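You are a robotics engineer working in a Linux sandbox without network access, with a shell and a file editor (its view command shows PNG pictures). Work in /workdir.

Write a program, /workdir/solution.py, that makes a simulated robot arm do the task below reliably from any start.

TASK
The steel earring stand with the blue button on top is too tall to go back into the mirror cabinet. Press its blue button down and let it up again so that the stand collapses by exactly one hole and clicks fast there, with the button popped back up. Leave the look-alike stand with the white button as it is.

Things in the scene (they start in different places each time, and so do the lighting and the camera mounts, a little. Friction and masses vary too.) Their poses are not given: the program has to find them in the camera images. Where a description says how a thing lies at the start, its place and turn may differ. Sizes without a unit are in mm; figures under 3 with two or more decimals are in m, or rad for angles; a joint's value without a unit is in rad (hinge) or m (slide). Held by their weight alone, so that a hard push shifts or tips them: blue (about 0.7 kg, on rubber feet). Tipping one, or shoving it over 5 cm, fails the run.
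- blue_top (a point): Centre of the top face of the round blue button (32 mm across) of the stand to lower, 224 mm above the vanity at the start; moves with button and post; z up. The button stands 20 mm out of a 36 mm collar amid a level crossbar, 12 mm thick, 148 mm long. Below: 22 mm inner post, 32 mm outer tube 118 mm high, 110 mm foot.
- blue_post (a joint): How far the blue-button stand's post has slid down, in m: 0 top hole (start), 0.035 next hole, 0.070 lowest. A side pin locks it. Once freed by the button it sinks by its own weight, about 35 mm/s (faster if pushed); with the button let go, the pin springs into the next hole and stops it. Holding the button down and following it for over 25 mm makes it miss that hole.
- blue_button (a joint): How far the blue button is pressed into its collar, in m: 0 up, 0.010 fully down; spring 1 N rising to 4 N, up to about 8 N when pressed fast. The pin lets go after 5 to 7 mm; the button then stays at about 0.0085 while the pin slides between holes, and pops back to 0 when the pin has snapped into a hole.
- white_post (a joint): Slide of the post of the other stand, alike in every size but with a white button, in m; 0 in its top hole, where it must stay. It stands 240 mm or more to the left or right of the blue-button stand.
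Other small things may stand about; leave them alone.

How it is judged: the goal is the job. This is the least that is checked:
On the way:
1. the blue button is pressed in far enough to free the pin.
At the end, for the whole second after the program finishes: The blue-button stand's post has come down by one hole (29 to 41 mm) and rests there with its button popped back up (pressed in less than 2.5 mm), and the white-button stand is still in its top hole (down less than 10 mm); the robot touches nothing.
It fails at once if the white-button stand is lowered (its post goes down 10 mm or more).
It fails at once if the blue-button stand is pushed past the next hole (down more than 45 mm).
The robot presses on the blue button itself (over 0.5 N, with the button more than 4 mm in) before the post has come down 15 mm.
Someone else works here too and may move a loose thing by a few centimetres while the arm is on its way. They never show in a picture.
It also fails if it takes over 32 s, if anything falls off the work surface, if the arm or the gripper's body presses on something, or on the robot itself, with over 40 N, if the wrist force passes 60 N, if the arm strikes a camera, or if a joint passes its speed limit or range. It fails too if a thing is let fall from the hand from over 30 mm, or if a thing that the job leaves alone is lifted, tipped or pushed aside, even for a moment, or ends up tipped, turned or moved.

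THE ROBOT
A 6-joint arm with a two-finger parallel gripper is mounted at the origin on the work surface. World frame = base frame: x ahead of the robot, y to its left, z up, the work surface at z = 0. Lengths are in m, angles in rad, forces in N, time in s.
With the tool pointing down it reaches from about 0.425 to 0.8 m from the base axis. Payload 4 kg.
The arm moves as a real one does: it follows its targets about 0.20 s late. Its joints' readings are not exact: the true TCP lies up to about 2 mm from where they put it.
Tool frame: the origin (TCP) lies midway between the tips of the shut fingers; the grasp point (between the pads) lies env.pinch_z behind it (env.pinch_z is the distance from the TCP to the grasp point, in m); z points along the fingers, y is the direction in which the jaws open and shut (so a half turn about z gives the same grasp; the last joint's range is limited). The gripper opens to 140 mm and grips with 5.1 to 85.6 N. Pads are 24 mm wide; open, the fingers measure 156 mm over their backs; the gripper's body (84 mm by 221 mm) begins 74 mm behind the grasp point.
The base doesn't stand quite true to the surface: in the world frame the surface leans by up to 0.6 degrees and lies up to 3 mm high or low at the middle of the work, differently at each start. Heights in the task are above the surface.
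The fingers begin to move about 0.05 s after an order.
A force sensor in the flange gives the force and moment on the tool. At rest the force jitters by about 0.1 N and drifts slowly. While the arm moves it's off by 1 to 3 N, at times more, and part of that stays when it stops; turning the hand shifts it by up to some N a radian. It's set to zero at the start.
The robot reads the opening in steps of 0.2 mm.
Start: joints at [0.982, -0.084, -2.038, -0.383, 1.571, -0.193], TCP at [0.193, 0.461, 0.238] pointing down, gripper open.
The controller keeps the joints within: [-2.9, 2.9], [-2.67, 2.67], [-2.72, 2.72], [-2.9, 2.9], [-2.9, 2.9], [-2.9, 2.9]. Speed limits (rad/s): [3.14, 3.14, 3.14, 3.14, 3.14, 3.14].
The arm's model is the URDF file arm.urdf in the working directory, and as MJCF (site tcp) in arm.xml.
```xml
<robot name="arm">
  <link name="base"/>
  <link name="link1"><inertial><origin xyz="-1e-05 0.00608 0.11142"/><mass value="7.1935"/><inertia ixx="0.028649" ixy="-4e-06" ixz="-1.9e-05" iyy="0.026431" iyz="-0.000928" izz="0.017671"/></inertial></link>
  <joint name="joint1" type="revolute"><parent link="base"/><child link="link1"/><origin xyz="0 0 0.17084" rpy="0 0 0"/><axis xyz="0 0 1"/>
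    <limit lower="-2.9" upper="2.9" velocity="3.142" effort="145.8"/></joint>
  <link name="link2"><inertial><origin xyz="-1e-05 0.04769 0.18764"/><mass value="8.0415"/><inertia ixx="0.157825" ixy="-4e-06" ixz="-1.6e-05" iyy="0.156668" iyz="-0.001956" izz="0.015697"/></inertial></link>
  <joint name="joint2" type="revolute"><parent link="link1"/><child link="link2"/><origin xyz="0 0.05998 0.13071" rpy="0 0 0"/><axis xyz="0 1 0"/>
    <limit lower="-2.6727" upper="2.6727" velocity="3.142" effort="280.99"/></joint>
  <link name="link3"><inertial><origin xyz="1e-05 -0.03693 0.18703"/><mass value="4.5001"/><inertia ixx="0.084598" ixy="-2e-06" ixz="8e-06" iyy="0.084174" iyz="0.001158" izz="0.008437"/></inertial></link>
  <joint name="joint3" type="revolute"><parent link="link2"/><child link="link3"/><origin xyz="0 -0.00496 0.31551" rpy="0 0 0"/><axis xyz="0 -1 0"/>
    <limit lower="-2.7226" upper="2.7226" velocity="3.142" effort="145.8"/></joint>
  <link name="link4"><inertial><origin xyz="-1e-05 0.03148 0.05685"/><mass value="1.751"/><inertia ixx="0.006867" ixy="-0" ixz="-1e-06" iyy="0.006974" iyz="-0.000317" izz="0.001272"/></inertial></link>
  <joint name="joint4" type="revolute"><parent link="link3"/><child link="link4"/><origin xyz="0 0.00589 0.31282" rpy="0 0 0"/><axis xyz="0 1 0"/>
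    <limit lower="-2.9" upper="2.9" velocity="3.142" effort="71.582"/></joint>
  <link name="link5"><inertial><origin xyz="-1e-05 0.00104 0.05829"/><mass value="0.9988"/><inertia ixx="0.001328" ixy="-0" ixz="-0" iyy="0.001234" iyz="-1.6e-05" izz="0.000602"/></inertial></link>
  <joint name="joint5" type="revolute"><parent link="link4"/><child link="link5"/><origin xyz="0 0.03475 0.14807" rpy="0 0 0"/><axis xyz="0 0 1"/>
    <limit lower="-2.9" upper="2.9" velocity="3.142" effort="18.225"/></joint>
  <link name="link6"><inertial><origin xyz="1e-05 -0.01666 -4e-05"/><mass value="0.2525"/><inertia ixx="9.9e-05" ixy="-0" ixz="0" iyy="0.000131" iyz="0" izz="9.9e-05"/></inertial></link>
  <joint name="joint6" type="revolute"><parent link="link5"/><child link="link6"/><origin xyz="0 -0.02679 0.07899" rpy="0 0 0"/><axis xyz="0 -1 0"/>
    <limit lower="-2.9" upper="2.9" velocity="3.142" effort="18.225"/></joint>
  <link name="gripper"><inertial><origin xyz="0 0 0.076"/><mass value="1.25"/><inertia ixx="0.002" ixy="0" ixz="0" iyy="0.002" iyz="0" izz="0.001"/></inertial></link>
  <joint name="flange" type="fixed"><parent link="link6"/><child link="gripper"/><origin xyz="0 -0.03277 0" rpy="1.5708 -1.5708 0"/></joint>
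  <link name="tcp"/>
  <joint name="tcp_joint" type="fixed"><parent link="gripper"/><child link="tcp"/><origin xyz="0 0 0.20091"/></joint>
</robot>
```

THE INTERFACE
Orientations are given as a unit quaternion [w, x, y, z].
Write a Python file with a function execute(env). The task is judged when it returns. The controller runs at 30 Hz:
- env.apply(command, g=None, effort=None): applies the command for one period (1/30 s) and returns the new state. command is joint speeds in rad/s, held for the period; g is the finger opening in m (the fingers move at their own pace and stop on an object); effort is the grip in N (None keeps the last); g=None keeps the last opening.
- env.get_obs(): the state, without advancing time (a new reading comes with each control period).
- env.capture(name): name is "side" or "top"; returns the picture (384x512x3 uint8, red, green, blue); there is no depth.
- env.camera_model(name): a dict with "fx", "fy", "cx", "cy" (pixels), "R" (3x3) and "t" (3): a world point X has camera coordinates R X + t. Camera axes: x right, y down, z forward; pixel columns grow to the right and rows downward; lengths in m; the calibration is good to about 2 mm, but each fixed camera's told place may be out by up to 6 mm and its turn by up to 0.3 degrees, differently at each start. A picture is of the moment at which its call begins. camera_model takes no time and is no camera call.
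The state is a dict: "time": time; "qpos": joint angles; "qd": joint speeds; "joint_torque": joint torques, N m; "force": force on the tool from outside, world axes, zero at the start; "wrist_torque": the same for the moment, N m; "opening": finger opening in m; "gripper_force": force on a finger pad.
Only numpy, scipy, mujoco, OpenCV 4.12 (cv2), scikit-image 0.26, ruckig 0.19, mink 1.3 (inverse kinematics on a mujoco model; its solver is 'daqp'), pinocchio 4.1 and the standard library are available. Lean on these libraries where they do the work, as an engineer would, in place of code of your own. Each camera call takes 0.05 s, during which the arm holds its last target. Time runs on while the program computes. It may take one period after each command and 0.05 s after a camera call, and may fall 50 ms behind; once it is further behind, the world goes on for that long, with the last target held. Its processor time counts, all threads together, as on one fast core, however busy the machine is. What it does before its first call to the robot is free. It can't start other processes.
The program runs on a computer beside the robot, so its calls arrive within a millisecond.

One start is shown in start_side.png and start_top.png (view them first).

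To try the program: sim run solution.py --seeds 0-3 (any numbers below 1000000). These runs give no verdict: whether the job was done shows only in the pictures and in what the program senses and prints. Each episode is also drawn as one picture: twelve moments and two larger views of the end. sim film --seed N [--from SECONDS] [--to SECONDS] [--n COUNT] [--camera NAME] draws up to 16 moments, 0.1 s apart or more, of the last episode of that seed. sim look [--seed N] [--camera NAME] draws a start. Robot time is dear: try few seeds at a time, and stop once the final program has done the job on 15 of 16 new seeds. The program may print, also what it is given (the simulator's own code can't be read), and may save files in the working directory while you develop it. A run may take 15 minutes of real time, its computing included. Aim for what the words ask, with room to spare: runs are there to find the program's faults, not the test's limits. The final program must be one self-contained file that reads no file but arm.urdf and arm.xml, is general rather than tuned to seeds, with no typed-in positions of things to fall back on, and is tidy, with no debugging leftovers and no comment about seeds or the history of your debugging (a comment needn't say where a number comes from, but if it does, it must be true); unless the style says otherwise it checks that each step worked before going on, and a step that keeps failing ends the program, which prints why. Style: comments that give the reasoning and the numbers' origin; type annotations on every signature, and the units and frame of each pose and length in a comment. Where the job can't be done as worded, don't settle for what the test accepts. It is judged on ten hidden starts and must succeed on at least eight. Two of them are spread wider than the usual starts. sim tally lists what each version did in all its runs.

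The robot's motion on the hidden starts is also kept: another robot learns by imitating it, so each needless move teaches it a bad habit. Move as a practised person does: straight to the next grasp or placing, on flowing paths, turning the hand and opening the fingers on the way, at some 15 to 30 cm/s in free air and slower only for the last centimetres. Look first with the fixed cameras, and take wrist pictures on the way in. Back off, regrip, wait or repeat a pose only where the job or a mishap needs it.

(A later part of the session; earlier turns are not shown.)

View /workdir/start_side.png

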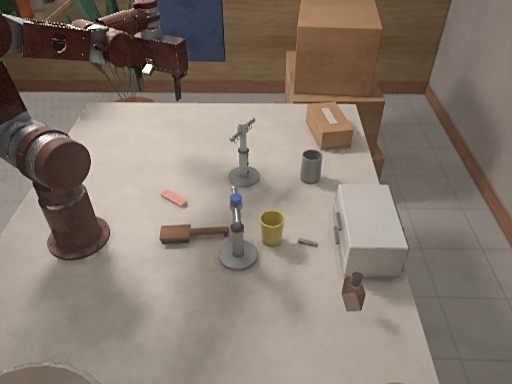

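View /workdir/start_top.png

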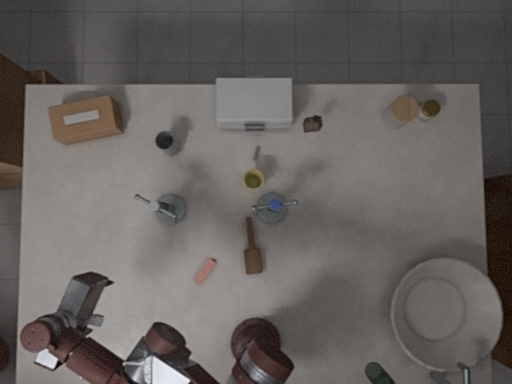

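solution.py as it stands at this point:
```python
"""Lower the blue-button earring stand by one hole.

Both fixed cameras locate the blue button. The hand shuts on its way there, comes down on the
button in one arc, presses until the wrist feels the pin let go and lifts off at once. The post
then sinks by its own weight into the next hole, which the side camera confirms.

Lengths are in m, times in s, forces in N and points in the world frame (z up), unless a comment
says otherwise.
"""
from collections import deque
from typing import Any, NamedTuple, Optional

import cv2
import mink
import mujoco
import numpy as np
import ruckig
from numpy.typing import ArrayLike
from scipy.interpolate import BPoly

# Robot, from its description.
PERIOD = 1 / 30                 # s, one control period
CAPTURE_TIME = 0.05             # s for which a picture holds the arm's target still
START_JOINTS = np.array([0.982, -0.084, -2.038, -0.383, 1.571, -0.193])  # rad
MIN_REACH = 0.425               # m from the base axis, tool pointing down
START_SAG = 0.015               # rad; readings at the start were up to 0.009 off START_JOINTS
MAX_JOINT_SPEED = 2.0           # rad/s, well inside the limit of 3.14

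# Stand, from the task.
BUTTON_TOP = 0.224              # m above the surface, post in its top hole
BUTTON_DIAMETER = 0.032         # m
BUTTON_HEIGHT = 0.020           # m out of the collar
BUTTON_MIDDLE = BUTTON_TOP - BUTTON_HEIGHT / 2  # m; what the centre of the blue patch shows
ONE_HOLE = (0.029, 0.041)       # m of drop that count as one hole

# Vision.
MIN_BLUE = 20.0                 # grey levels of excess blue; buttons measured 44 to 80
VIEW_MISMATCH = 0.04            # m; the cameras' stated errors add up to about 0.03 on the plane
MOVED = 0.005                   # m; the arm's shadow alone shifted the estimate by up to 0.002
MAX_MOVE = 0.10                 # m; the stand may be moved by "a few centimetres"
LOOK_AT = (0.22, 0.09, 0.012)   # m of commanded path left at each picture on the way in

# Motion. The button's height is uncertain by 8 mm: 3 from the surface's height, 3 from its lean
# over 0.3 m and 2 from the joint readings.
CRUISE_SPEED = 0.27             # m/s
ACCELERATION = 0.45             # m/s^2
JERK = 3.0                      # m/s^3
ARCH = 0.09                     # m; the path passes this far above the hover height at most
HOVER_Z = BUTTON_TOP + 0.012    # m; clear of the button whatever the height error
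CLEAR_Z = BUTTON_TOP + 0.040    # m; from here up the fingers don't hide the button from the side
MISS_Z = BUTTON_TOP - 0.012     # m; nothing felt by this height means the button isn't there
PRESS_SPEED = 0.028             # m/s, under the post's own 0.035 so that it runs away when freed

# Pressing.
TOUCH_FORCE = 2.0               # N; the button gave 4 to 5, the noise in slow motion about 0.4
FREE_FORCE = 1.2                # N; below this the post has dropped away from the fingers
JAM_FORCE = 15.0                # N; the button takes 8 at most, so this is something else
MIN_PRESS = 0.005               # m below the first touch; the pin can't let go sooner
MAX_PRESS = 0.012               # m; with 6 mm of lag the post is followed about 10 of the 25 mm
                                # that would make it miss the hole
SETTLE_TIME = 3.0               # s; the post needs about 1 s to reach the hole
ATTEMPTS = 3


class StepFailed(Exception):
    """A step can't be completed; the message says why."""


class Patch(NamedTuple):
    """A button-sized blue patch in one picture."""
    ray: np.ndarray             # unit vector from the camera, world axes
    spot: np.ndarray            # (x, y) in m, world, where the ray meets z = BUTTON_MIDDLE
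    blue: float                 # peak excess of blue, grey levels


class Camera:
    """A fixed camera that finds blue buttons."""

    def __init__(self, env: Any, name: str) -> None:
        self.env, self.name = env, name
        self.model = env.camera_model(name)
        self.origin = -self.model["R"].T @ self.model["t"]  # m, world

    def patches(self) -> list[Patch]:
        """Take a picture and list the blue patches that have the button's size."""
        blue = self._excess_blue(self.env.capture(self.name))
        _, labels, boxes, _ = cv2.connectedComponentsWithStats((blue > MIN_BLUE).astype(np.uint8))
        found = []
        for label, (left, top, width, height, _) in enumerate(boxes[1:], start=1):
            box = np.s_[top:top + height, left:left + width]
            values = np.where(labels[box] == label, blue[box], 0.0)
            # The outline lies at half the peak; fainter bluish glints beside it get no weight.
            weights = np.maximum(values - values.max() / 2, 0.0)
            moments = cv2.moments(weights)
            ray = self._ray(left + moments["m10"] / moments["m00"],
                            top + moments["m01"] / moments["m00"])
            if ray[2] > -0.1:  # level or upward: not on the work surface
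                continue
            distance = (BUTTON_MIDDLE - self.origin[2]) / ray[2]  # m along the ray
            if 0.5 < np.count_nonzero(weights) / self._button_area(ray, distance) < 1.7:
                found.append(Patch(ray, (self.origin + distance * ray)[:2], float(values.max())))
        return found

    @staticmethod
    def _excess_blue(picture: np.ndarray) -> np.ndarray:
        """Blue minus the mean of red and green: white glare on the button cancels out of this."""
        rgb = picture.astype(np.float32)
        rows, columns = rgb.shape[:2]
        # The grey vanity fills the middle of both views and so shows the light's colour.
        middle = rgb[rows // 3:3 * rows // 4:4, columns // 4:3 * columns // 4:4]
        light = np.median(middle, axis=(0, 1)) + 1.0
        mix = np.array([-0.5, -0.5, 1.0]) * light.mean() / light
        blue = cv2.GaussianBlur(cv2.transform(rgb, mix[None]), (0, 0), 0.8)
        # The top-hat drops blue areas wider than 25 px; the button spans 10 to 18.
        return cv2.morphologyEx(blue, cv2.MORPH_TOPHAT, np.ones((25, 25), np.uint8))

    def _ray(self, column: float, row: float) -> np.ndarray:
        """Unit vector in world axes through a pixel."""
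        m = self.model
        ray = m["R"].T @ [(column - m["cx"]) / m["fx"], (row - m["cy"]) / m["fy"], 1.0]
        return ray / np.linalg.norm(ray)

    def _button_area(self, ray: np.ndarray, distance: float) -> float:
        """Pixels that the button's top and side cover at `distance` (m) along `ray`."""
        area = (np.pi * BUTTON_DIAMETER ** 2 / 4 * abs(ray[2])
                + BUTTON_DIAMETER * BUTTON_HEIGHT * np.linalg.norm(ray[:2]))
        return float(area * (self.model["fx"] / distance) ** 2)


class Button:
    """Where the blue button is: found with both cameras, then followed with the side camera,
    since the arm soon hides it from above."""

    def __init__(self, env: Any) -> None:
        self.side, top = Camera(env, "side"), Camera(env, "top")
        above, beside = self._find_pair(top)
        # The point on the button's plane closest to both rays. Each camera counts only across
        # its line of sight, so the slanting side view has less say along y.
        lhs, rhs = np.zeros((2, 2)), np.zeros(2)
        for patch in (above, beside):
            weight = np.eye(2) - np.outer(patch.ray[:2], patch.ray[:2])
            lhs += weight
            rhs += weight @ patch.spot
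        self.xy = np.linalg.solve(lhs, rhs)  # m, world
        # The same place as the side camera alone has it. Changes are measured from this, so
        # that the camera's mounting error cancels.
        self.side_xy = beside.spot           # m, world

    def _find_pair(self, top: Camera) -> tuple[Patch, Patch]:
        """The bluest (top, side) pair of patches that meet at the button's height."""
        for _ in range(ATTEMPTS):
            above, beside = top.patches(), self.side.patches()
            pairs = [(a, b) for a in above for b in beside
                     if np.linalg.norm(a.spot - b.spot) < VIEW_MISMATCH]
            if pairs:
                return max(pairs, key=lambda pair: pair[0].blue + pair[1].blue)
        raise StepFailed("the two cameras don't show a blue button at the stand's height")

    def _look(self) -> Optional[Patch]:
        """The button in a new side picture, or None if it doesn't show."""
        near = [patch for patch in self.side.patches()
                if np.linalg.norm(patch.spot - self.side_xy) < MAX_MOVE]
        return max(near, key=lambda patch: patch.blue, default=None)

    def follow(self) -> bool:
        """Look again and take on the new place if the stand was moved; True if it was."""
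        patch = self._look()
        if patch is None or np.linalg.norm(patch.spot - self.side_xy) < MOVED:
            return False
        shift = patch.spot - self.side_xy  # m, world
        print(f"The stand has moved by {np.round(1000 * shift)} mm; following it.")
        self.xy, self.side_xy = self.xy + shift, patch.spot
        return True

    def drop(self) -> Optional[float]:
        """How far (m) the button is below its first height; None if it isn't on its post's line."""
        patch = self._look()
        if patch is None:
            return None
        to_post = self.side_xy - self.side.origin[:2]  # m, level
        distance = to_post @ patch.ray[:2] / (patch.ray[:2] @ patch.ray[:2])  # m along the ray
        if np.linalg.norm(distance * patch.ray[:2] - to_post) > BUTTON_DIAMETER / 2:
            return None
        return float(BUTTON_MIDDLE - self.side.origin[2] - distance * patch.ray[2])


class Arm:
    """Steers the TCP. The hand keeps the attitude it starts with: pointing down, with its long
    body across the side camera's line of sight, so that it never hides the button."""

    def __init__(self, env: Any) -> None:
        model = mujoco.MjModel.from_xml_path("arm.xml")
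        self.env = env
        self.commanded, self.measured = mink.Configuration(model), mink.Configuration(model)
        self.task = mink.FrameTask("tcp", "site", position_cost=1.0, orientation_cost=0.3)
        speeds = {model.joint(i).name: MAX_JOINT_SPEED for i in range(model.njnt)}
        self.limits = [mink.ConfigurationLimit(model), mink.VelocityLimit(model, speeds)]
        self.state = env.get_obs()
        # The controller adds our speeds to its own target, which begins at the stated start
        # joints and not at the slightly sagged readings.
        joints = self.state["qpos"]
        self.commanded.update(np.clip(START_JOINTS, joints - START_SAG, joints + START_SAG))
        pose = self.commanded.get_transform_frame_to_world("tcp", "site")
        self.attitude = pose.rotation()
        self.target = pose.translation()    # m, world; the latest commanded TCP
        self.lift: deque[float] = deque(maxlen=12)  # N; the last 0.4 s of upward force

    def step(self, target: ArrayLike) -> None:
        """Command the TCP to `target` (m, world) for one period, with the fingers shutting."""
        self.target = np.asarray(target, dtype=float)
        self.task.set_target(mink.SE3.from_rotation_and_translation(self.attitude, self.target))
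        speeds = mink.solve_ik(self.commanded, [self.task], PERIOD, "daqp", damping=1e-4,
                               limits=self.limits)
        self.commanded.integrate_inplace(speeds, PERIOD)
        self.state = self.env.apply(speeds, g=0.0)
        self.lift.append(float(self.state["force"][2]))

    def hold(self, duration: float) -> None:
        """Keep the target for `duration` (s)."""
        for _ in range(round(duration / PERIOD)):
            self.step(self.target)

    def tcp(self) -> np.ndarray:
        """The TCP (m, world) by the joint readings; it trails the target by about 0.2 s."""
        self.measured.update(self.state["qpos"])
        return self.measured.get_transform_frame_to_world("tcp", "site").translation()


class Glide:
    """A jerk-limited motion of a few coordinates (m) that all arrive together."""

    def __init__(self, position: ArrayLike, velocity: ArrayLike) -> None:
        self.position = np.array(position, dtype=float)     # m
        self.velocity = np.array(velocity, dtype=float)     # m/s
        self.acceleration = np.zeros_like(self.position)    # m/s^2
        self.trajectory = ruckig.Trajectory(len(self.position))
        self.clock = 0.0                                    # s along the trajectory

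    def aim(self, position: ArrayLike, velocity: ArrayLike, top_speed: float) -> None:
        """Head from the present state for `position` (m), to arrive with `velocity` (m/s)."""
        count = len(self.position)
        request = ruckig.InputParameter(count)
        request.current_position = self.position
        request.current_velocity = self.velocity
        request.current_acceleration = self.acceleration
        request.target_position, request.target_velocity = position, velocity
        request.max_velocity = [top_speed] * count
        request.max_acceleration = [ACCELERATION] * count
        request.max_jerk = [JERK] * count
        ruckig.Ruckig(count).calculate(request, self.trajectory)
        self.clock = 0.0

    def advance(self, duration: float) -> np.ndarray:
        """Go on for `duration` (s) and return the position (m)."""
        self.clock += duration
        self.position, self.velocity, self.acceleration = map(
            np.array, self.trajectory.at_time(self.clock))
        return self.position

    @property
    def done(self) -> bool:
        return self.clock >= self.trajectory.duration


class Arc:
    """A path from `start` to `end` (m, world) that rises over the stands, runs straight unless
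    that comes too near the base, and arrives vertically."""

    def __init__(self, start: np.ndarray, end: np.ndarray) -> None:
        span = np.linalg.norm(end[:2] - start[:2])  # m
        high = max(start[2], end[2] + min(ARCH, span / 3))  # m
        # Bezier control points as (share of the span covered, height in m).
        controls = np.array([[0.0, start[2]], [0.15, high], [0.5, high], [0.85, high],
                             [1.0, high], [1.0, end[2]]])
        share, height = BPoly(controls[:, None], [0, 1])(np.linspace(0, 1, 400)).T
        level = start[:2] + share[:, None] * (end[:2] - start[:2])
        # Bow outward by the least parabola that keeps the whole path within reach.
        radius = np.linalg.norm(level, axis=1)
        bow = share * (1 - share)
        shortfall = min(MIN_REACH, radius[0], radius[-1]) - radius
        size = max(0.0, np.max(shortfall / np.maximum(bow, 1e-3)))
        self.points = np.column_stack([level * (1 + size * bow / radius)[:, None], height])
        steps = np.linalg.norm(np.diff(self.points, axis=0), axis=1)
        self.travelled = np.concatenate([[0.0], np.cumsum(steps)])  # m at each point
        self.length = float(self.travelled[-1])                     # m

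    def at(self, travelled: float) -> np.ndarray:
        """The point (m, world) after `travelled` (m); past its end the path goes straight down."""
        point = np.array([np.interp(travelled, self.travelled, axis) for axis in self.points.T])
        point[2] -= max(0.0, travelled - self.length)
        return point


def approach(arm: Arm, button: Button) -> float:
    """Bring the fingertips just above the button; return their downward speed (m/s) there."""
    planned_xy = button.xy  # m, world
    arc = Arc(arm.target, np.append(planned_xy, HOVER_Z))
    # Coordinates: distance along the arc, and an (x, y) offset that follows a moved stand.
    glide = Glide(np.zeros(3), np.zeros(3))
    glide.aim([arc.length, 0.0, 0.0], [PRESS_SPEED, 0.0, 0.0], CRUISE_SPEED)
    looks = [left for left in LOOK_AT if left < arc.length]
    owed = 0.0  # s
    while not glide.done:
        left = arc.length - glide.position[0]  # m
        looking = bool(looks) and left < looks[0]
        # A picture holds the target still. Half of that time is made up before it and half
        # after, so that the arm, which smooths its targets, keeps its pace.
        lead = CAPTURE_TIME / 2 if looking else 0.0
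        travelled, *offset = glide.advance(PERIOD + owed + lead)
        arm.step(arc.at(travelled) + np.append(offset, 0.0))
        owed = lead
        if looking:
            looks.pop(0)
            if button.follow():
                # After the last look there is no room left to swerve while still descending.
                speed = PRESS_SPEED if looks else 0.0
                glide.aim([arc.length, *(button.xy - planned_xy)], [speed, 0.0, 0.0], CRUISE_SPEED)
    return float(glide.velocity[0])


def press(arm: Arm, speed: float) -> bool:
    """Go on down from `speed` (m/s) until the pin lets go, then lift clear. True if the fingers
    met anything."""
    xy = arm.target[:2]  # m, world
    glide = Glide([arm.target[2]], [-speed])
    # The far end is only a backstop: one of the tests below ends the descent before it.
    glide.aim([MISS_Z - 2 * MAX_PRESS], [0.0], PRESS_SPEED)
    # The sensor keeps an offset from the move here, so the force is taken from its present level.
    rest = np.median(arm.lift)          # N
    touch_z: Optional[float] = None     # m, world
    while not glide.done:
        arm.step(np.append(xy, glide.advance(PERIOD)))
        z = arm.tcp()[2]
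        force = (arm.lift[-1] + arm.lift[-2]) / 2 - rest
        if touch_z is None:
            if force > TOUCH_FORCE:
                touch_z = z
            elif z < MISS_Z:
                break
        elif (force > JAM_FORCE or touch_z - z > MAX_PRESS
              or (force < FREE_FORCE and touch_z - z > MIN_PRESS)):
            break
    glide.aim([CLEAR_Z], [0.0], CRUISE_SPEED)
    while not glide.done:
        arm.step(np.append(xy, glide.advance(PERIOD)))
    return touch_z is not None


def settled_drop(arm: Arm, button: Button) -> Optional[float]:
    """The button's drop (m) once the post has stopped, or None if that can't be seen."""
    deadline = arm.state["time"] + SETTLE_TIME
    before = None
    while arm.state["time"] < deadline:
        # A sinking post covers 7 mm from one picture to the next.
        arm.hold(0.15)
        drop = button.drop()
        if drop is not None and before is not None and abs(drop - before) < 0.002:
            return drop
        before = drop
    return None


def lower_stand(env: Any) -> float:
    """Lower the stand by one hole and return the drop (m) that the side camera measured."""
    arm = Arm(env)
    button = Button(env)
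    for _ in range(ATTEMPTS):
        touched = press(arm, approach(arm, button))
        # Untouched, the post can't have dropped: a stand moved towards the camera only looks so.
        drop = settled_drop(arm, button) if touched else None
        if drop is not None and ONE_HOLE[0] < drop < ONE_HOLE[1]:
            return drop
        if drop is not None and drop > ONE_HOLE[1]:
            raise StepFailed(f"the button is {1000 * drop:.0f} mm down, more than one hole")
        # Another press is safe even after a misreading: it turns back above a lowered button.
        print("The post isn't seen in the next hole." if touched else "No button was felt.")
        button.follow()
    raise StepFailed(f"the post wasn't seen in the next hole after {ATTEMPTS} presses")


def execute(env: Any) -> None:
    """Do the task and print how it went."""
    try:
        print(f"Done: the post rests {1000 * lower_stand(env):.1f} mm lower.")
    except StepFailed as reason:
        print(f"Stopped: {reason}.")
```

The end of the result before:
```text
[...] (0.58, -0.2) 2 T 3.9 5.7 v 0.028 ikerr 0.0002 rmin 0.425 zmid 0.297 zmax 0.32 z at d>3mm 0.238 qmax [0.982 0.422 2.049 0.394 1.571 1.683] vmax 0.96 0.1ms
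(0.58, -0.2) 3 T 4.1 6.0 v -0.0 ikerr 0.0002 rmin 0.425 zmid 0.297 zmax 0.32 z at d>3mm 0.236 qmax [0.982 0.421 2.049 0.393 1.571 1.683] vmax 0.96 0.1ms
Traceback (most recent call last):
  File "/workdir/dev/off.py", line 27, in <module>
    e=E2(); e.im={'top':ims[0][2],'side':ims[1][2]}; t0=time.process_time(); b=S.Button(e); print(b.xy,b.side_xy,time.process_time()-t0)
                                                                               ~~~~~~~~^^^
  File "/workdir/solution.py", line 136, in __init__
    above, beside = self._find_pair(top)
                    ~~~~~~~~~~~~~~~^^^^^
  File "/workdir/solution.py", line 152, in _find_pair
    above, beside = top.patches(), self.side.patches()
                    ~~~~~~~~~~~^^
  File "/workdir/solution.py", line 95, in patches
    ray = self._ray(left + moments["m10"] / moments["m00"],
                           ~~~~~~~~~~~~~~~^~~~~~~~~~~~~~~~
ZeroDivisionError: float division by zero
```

```bash
cd /workdir; python - <<'E'
s=open('solution.py').read()
s=s.replace('''            moments = cv2.moments(weights)
            ray = self._ray(left + moments["m10"] / moments["m00"],
                            top + moments["m01"] / moments["m00"])
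''','''            row, column = center_of_mass(weights)
            ray = self._ray(left + column, top + row)
''').replace("from scipy.interpolate import BPoly\n","from scipy.interpolate import BPoly\nfrom scipy.ndimage import center_of_mass\n")
open('solution.py','w').write(s)
E
python dev/off.py | tail -8
cat > dev/rec.py <<'E'
import sys,pickle,time; sys.path.insert(0,'/workdir')
import numpy as np, solution as S
def execute(env):
    log=[];ims=[]
    st=S.Arm.step
    def step(a,t):
        st(a,t); log.append(np.r_[a.state['time'],a.target,a.tcp(),a.state['force'],a.state['opening']])
    S.Arm.step=step
    class P:
        def __getattr__(s,n): return getattr(env,n)
        def capture(s,n):
            im=env.capture(n); ims.append((env.get_obs()['time'],n,im)); return im
    S.execute(P())
    pickle.dump((np.array(log),ims,{n:env.camera_model(n) for n in('side','top')}),open('/workdir/dev/r_%d.pkl'%(time.time()*1e6),'wb'))
E
sim run dev/rec.py --seeds 4-9
```

```text
[ 0.575 -0.278] [ 0.575 -0.274] 0.008782437999999892
[ 0.  -0.1 -0.1 -0.1 -0.1 -0.1 -0.2 -0.2 -0.3 -0.2  0.2  0.2  0.2  0.2  0.2  0.3  0.5  0.6  1.6 30.4 30.  29.9 29.8]
[ 0.655 -0.161] [ 0.659 -0.166] 0.006276299000000041
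[ 0.  -0.1 -0.1 -0.2 -0.3 -0.2  0.2  1.   1.8  0.6 -0.  -0.3 -0.5 -0.5 -0.5 -0.5 -0.5 -0.3 -0.1 30.6 30.2 30.2 30.1]
[0.571 0.118] [0.568 0.126] 0.00645757899999988
[ 0.  -0.1  0.  -0.1 -0.2  0.4  2.3  2.6  2.4  2.   0.7  0.3  0.1  0.1  0.1  0.   0.1  0.3  0.8 30.3 30.1 30.2 30.1]
[0.59  0.202] [0.59  0.208] 0.005996265000000056
[ 0.   0.1  0.1  0.1  0.3  0.3  0.4  0.2 -0.1 -0.2 -0.1 -0.5 -0.2 -0.5 -0.5 -0.3 -0.3 -0.2  0.3 31.3 29.8 29.6 29.8]
seed 4: ran (6.48 s)
  peaks (forces smoothed over 0.04 s; joint_speed as a share of its limit): {'wrist_N': 4.57, 'joint_speed': 0.19}
  printed:
    Done: the post rests 30.6 mm lower.
seed 5: ran (7.58 s)
  peaks (forces smoothed over 0.04 s; joint_speed as a share of its limit): {'wrist_N': 4.71, 'joint_speed': 0.2}
  printed:
    Done: the post rests 31.4 mm lower.
seed 6: ran (5.95 s)
  peaks (forces smoothed over 0.04 s; joint_speed as a share of its limit): {'wrist_N': 4.89, 'joint_speed': 0.15}
  printed:
    Done: the post rests 30.0 mm lower.
seed 7: ran (12.77 s)
  peaks (forces smoothed over 0.04 s; joint_speed as a share of its limit): {'wrist_N': 4.89, 'joint_speed': 0.2}
  printed:
    The post isn't seen in the next hole.
    The stand has moved by [  1. -28.] mm; following it.
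    No button was felt.
    No button was felt.
    Stopped: the post wasn't seen in the next hole after 3 presses.
seed 8: ran (5.65 s)
  peaks (forces smoothed over 0.04 s; joint_speed as a share of its limit): {'wrist_N': 4.7, 'joint_speed': 0.18}
  printed:
    Done: the post rests 31.4 mm lower.
seed 9: ran (6.55 s)
  peaks (forces smoothed over 0.04 s; joint_speed as a share of its limit): {'wrist_N': 4.73, 'joint_speed': 0.21}
  printed:
    Done: the post rests 30.0 mm lower.
seed 4 drawn, picture: /workdir/pics/film_12_4.png
seed 5 drawn, picture: /workdir/pics/film_12_5.png
seed 6 drawn, picture: /workdir/pics/film_12_6.png
seed 7 drawn, picture: /workdir/pics/film_12_7.png
seed 8 drawn, picture: /workdir/pics/film_12_8.png
seed 9 drawn, picture: /workdir/pics/film_12_9.png
6 run
```

```bash
cd /workdir; cat > dev/touch.py <<'E'
import sys,pickle,time; sys.path.insert(0,'/workdir')
import numpy as np, solution as S
def execute(env):
    arm=S.Arm(env); b=S.Button(env)
    im0=[env.capture('side') for _ in range(4)]
    S.approach(arm,b)
    def mv(z):
        g=S.Glide([arm.target[2]],[0]); g.aim([z],[0],.1)
        while not g.done: arm.step(np.append(arm.target[:2],g.advance(1/30)))
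    def touch():
        arm.hold(.6); rest=np.mean(arm.lift); z0=arm.target[2]
        while np.mean(list(arm.lift)[-3:])-rest<0.9 and arm.target[2]>z0-.022: arm.step(arm.target-[0,0,.005/30])
        z=arm.tcp()[2]; mv(z0); return z
    z1=touch(); S.press(arm,0); arm.hold(1.0); print('cam',b.drop()); im1=[env.capture('side') for _ in range(4)]
    mv(z1-.024); z2=touch(); print('touch',z1,z2,z1-z2); mv(.264); arm.hold(.5); print('cam',b.drop())
    pickle.dump((im0,im1,env.camera_model('side'),b.side_xy),open('/workdir/dev/t_%d.pkl'%(time.time()*1e6),'wb'))
E
sim run dev/touch.py --seeds 6-7
cat > dev/t.py <<'E'
import pickle,glob,numpy as np,cv2
rows=[]
for f in sorted(glob.glob('dev/t_*.pkl')):
    a,b,c,xy=pickle.load(open(f,'rb'))
    def pr(z):
        X=c['R']@np.r_[xy,z]+c['t'];return np.array([X[0]/X[2]*c['fx']+c['cx'],X[1]/X[2]*c['fy']+c['cy']])
    x,y=pr(.2).astype(int); r=[]
    for ims,dz in((a,0),(b,.035)):
        im=cv2.resize(np.mean(ims,0).astype(np.uint8)[y-30:y+50,x-40:x+40,::-1],None,fx=9,fy=9,interpolation=cv2.INTER_CUBIC)
        for z in(.224,.204):
            P=[]
            for t in np.linspace(0,6.3,40):
                X=c['R']@np.r_[xy+.016*np.array([np.cos(t),np.sin(t)]),z-dz]+c['t'];P.append((np.array([X[0]/X[2]*c['fx']+c['cx'],X[1]/X[2]*c['fy']+c['cy']])-[x-40,y-30]+.5)*9)
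            cv2.polylines(im,[np.int32(P)],True,(0,255,255),1)
        r.append(im)
    rows.append(np.hstack(r))
cv2.imwrite('dev/m0.png',np.vstack(rows))
E
python dev/t.py
```

View /workdir/dev/m0.png

```text
seed 6: ran (15.15 s)
  peaks (forces smoothed over 0.04 s; joint_speed as a share of its limit): {'wrist_N': 4.88, 'joint_speed': 0.15}
  printed:
    cam 0.029996320980258395
    touch 0.2269255281856504 0.19708054587996784 0.029844982305682555
    cam 0.03004298808184447
seed 7: ran (16.95 s)
  peaks (forces smoothed over 0.04 s; joint_speed as a share of its limit): {'wrist_N': 4.87, 'joint_speed': 0.2}
  printed:
    cam 0.028628619588851878
    touch 0.2257214620884502 0.19447572901467072 0.03124573307377948
    cam 0.02875085077702666
seed 6 drawn, picture: /workdir/pics/film_14_6.png
seed 7 drawn, picture: /workdir/pics/film_14_7.png
2 run
```

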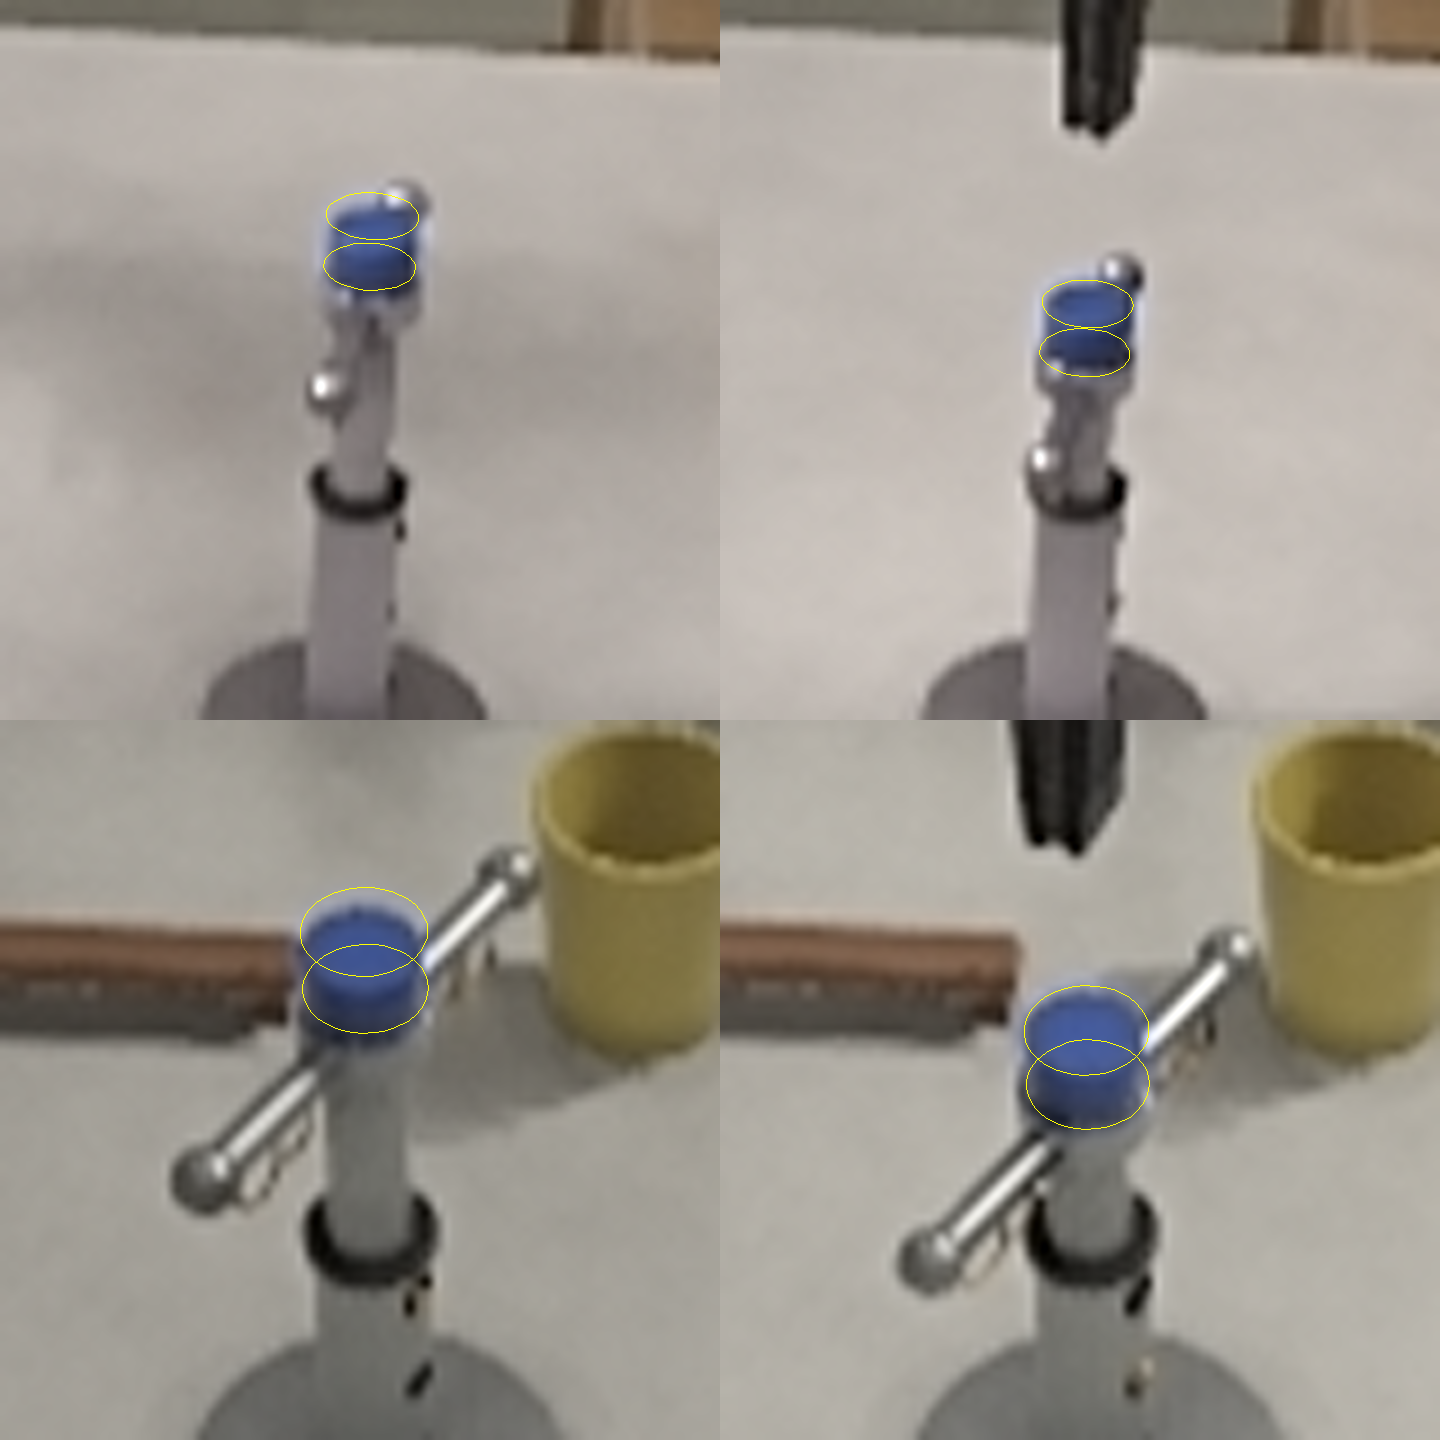

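```bash
cd /workdir; cat > dev/seat.py <<'E'
import sys,pickle,time; sys.path.insert(0,'/workdir')
import numpy as np, solution as S
def execute(env):
    arm=S.Arm(env); ims=[]
    def cap(tag): ims.append((tag,env.get_obs()['time'],env.capture('side')))
    cap('t0'); b=S.Button(env)
    for _ in range(3): cap('start')
    S.approach(arm,b)
    def mv(p,v=.1):
        g=S.Glide(arm.target,[0,0,0]); g.aim(p,[0,0,0],v)
        while not g.done: arm.step(g.advance(1/30))
    xy=b.xy
    def down(n,tag,v=.028):
        for i in range(n):
            arm.step(arm.target-[0,0,v/30])
    arm.hold(.4); cap('hover'); rest=np.mean(arm.lift)
    while arm.lift[-1]-rest<2: down(1,'')
    z1=arm.tcp()[2]; down(8,'')
    for i in range(22): cap('fall'); arm.step(arm.target+[0,0,.001])
    arm.hold(2); cap('rest'); cap('rest')
    # load the button below the release point
    mv([*xy,z1-.022]); arm.hold(.5); rest=np.mean(arm.lift); n=0
    while np.mean(list(arm.lift)[-3:])-rest<2.0 and n<200: down(1,'',.005); n+=1
    print('z1',z1,'z2',arm.tcp()[2]); arm.hold(.6); cap('loaded'); mv([*xy,z1]); arm.hold(.5); cap('unloaded'); cap('unloaded')
    mv([*xy,z1-.022]); mv([*xy,z1-.047],.028); arm.hold(.2); mv([*xy,z1]); arm.hold(2); cap('second'); cap('second'); print(b.drop())
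    pickle.dump((ims,env.camera_model('side'),b.side_xy),open('/workdir/dev/s_%d.pkl'%(time.time()*1e6),'wb'))
E
sim run dev/seat.py --seeds 7
cat > dev/s.py <<'E'
import pickle,glob,numpy as np,cv2
from scipy.optimize import minimize_scalar
from scipy.ndimage import map_coordinates
f=sorted(glob.glob('dev/s_*.pkl'))[-1]
ims,c,xy=pickle.load(open(f,'rb'))
def pr(P):
    X=np.atleast_2d(P)@c['R'].T+c['t'];return np.c_[X[:,0]/X[:,2]*c['fx']+c['cx'],X[:,1]/X[:,2]*c['fy']+c['cy']]
x,y=pr(np.r_[xy,.2])[0].astype(int)
# near ball end of the crossbar
u=np.array([x-40+205/9-.5,y-30+(1180-720)/9-.5]); o=-c['R'].T@c['t']
G=np.array([(u[0]+i,u[1]+j) for i in np.arange(-3,3.1,.5) for j in np.arange(-3,3.1,.5)])
r=np.c_[(G[:,0]-c['cx'])/c['fx'],(G[:,1]-c['cy'])/c['fy'],np.ones(len(G))]@c['R']; P=o+r*((.195-o[2])/r[:,2])[:,None]
def samp(im,d):
    p=pr(P-[0,0,d]); v=map_coordinates(im.astype(float).mean(2),[p[:,1],p[:,0]],order=3); v-=v.mean(); return v/np.linalg.norm(v)
T=samp(ims[1][2],0)
for tag,t,im in ims:
    D=np.arange(-.005,.08,.002); d=D[np.argmax([samp(im,d)@T for d in D])]
    r_=minimize_scalar(lambda d:-samp(im,d)@T,bounds=(d-.002,d+.002),method='bounded',options=dict(xatol=1e-5)); print(tag,round(t,2),round(r_.x*1e3,1),round(-r_.fun,2))
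sel=[[i for i in ims if i[0]==k] for k in('start','rest','unloaded','second')]
cv2.imwrite('dev/m0.png',np.hstack([cv2.resize(np.mean([i[2] for i in s],0).astype(np.uint8)[y-25:y+75,x-25:x+25,::-1],None,fx=9,fy=9,interpolation=cv2.INTER_CUBIC) for s in sel]))
E
python dev/s.py
```

View /workdir/dev/m0.png

```text
seed 7: ran (20.8 s)
  peaks (forces smoothed over 0.04 s; joint_speed as a share of its limit): {'wrist_N': 22.13, 'joint_speed': 0.2}
  printed:
    z1 0.22399647310583004 z2 0.19230763552240643
    0.02896353650033512
seed 7 drawn, picture: /workdir/pics/film_15_7.png
1 run
t0 0.0 0.0 1.0
start 0.15 -0.0 1.0
start 0.2 -0.0 1.0
start 0.25 -0.0 1.0
hover 4.35 -0.1 0.99
fall 5.27 1.7 0.96
fall 5.35 3.8 0.95
fall 5.43 6.5 0.97
fall 5.52 9.4 0.94
fall 5.6 12.4 0.97
fall 5.68 15.3 0.96
fall 5.77 18.5 0.96
fall 5.85 21.5 0.96
fall 5.93 24.6 0.95
fall 6.02 28.4 0.96
fall 6.1 29.8 0.95
fall 6.18 29.7 0.95
fall 6.27 29.7 0.95
fall 6.35 29.7 0.95
fall 6.43 29.7 0.95
fall 6.52 29.7 0.95
fall 6.6 29.8 0.95
fall 6.68 29.7 0.95
fall 6.77 29.8 0.96
fall 6.85 29.7 0.95
fall 6.93 29.7 0.95
fall 7.02 29.7 0.95
rest 9.1 29.7 0.95
rest 9.15 29.8 0.95
loaded 13.17 29.7 0.87
unloaded 14.45 29.7 0.95
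unloaded 14.5 29.7 0.95
second 19.35 29.7 0.95
second 19.4 29.7 0.95
```

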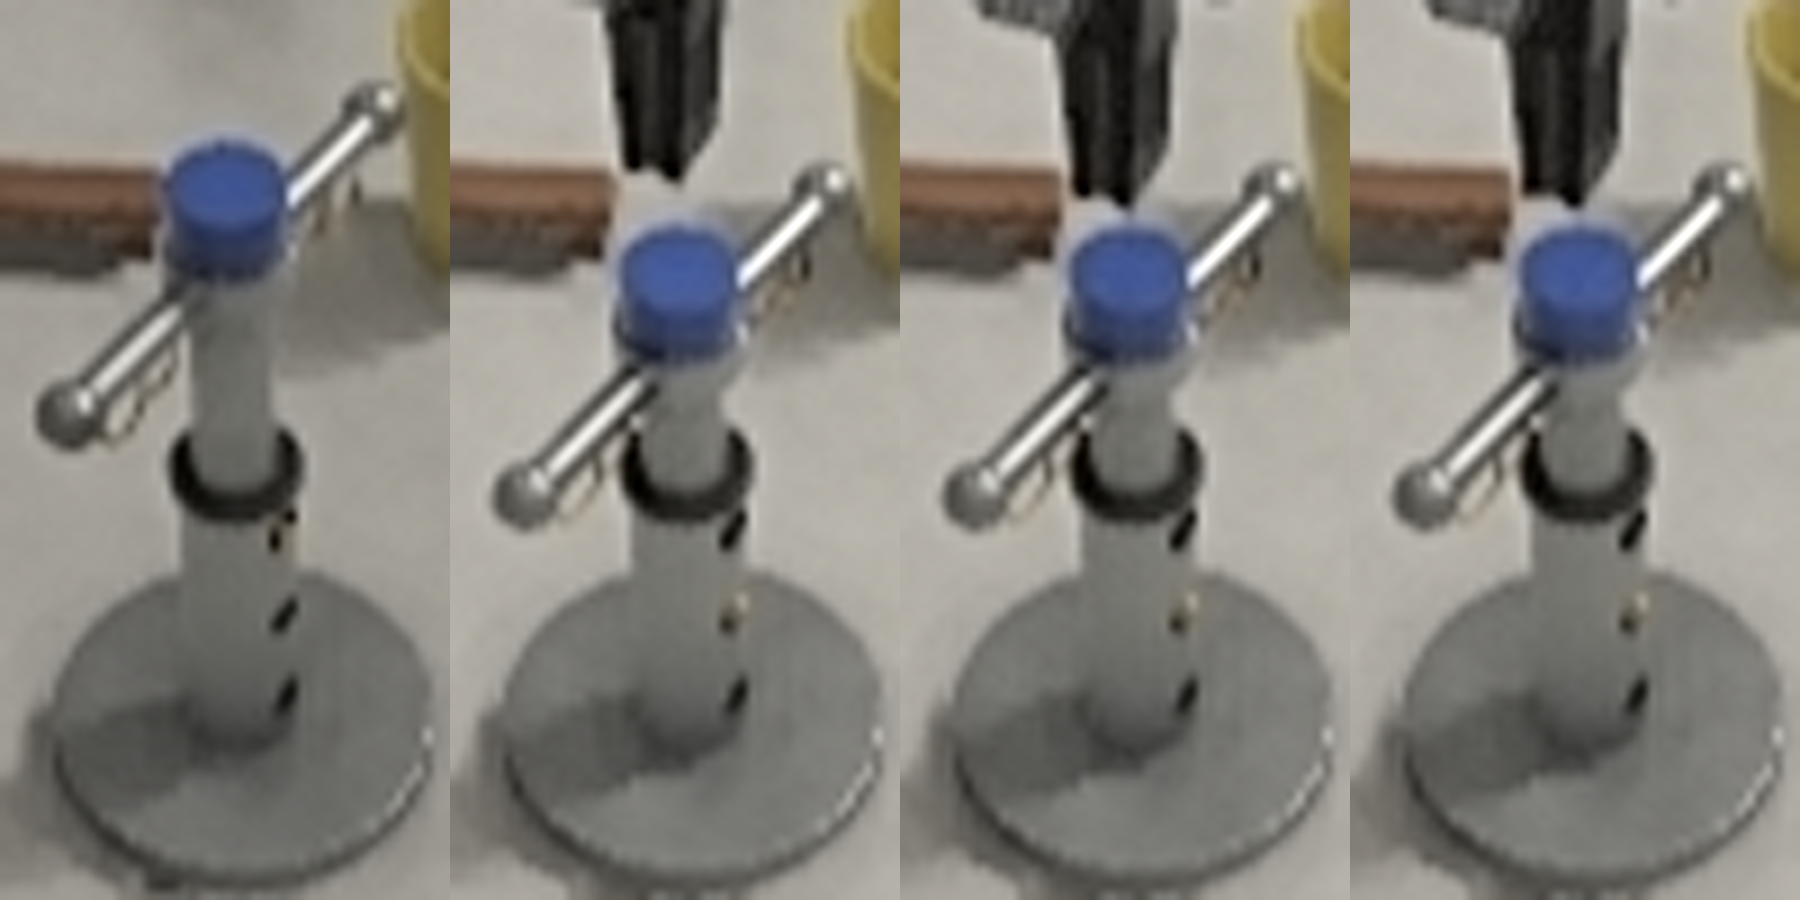

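```bash
cd /workdir; cat > dev/seat2.py <<'E'
import sys,pickle,time; sys.path.insert(0,'/workdir')
import numpy as np, solution as S
def execute(env):
    arm=S.Arm(env); ims=[]
    def cap(tag): ims.append((tag,env.get_obs()['time'],env.capture('side')))
    cap('t0'); b=S.Button(env); cap('start')
    S.approach(arm,b)
    def mv(p,v=.1):
        g=S.Glide(arm.target,[0,0,0]); g.aim(p,[0,0,0],v)
        while not g.done: arm.step(g.advance(1/30))
    xy=b.xy
    def slow(n,tag):
        arm.hold(.5); rest=np.mean(arm.lift); out=[]
        for i in range(n):
            for _ in range(3): arm.step(arm.target-[0,0,.001/3])
            f=np.mean(list(arm.lift)[-3:])-rest
            out.append(f'{arm.tcp()[2]*1e3:.1f}:{f:.1f}')
            if i%3==2: cap(tag)
            if f>20: break
        print(tag,' '.join(out))
    slow(26,'p1'); mv([*xy,.225]); arm.hold(1.2); cap('rest'); mv([*xy,.203]); slow(28,'p2'); mv([*xy,.225]); arm.hold(1.2); cap('second'); cap('unloaded')
    pickle.dump((ims,env.camera_model('side'),b.side_xy),open('/workdir/dev/s_%d.pkl'%(time.time()*1e6),'wb'))
E
sim run dev/seat2.py --seeds 7; python dev/s.py; cat > dev/s2.py <<'E'
exec(open('dev/s.py').read().split('# near')[0])
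I=[i for i in ims if i[0]=='p1'][-6:]+[i for i in ims if i[0]=='p2'][-6:]
T=[cv2.resize(i[2][y-30:y+55,x-22:x+22,::-1],None,fx=7,fy=7,interpolation=cv2.INTER_CUBIC) for i in I]
cv2.imwrite('dev/m0.png',np.vstack([np.hstack(T[:6]),np.hstack(T[6:])]))
E
python dev/s2.py
```

View /workdir/dev/m0.png

```text
seed 7: ran (16.92 s)
  peaks (forces smoothed over 0.04 s; joint_speed as a share of its limit): {'wrist_N': 24.43, 'joint_speed': 0.2}
  printed:
    p1 235.8:0.1 235.3:0.4 234.3:0.2 232.9:0.7 232.2:0.7 231.3:0.7 229.9:0.6 229.3:0.4 228.3:0.3 226.9:0.1 226.3:0.1 225.3:-0.1 224.3:1.5 223.7:2.5 222.8:3.0 221.4:3.3 220.5:3.5 219.3:2.7 217.4:1.1 216.6:0.9 216.0:0.6 214.8:0.2 214.2:0.5 213.3:0.5 211.9:0.6 211.3:0.5
    p2 203.1:-0.1 202.7:0.0 201.8:0.1 200.4:0.1 199.8:0.1 198.9:0.0 197.5:-0.2 196.8:0.1 195.9:0.1 194.5:-0.0 194.2:1.2 193.2:1.6 191.8:2.0 191.1:2.1 190.1:2.4 188.8:2.8 188.0:3.2 187.1:3.3 185.8:3.9 185.0:4.0 184.4:5.0 184.4:8.8 184.4:11.0 184.4:13.1 184.3:16.8 184.3:18.2 184.3:20.5
seed 7 drawn, picture: /workdir/pics/film_16_7.png
1 run
t0 0.0 0.0 1.0
start 0.15 -0.0 1.0
p1 4.65 -0.1 0.99
p1 5.0 -0.1 0.99
p1 5.35 -0.1 0.99
p1 5.7 -0.1 0.98
p1 6.05 0.2 0.97
p1 6.4 0.5 0.96
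p1 6.75 4.4 0.96
p1 7.1 16.9 0.95
rest 9.12 29.8 0.95
p2 10.6 29.7 0.91
p2 10.95 29.8 0.89
p2 11.3 29.6 0.89
p2 11.65 29.9 0.85
p2 12.0 29.8 0.86
p2 12.35 29.8 0.82
p2 12.7 30.0 0.78
p2 13.05 58.6 0.57
p2 13.4 0.9 0.55
second 15.52 29.7 0.95
unloaded 15.57 29.7 0.96
```

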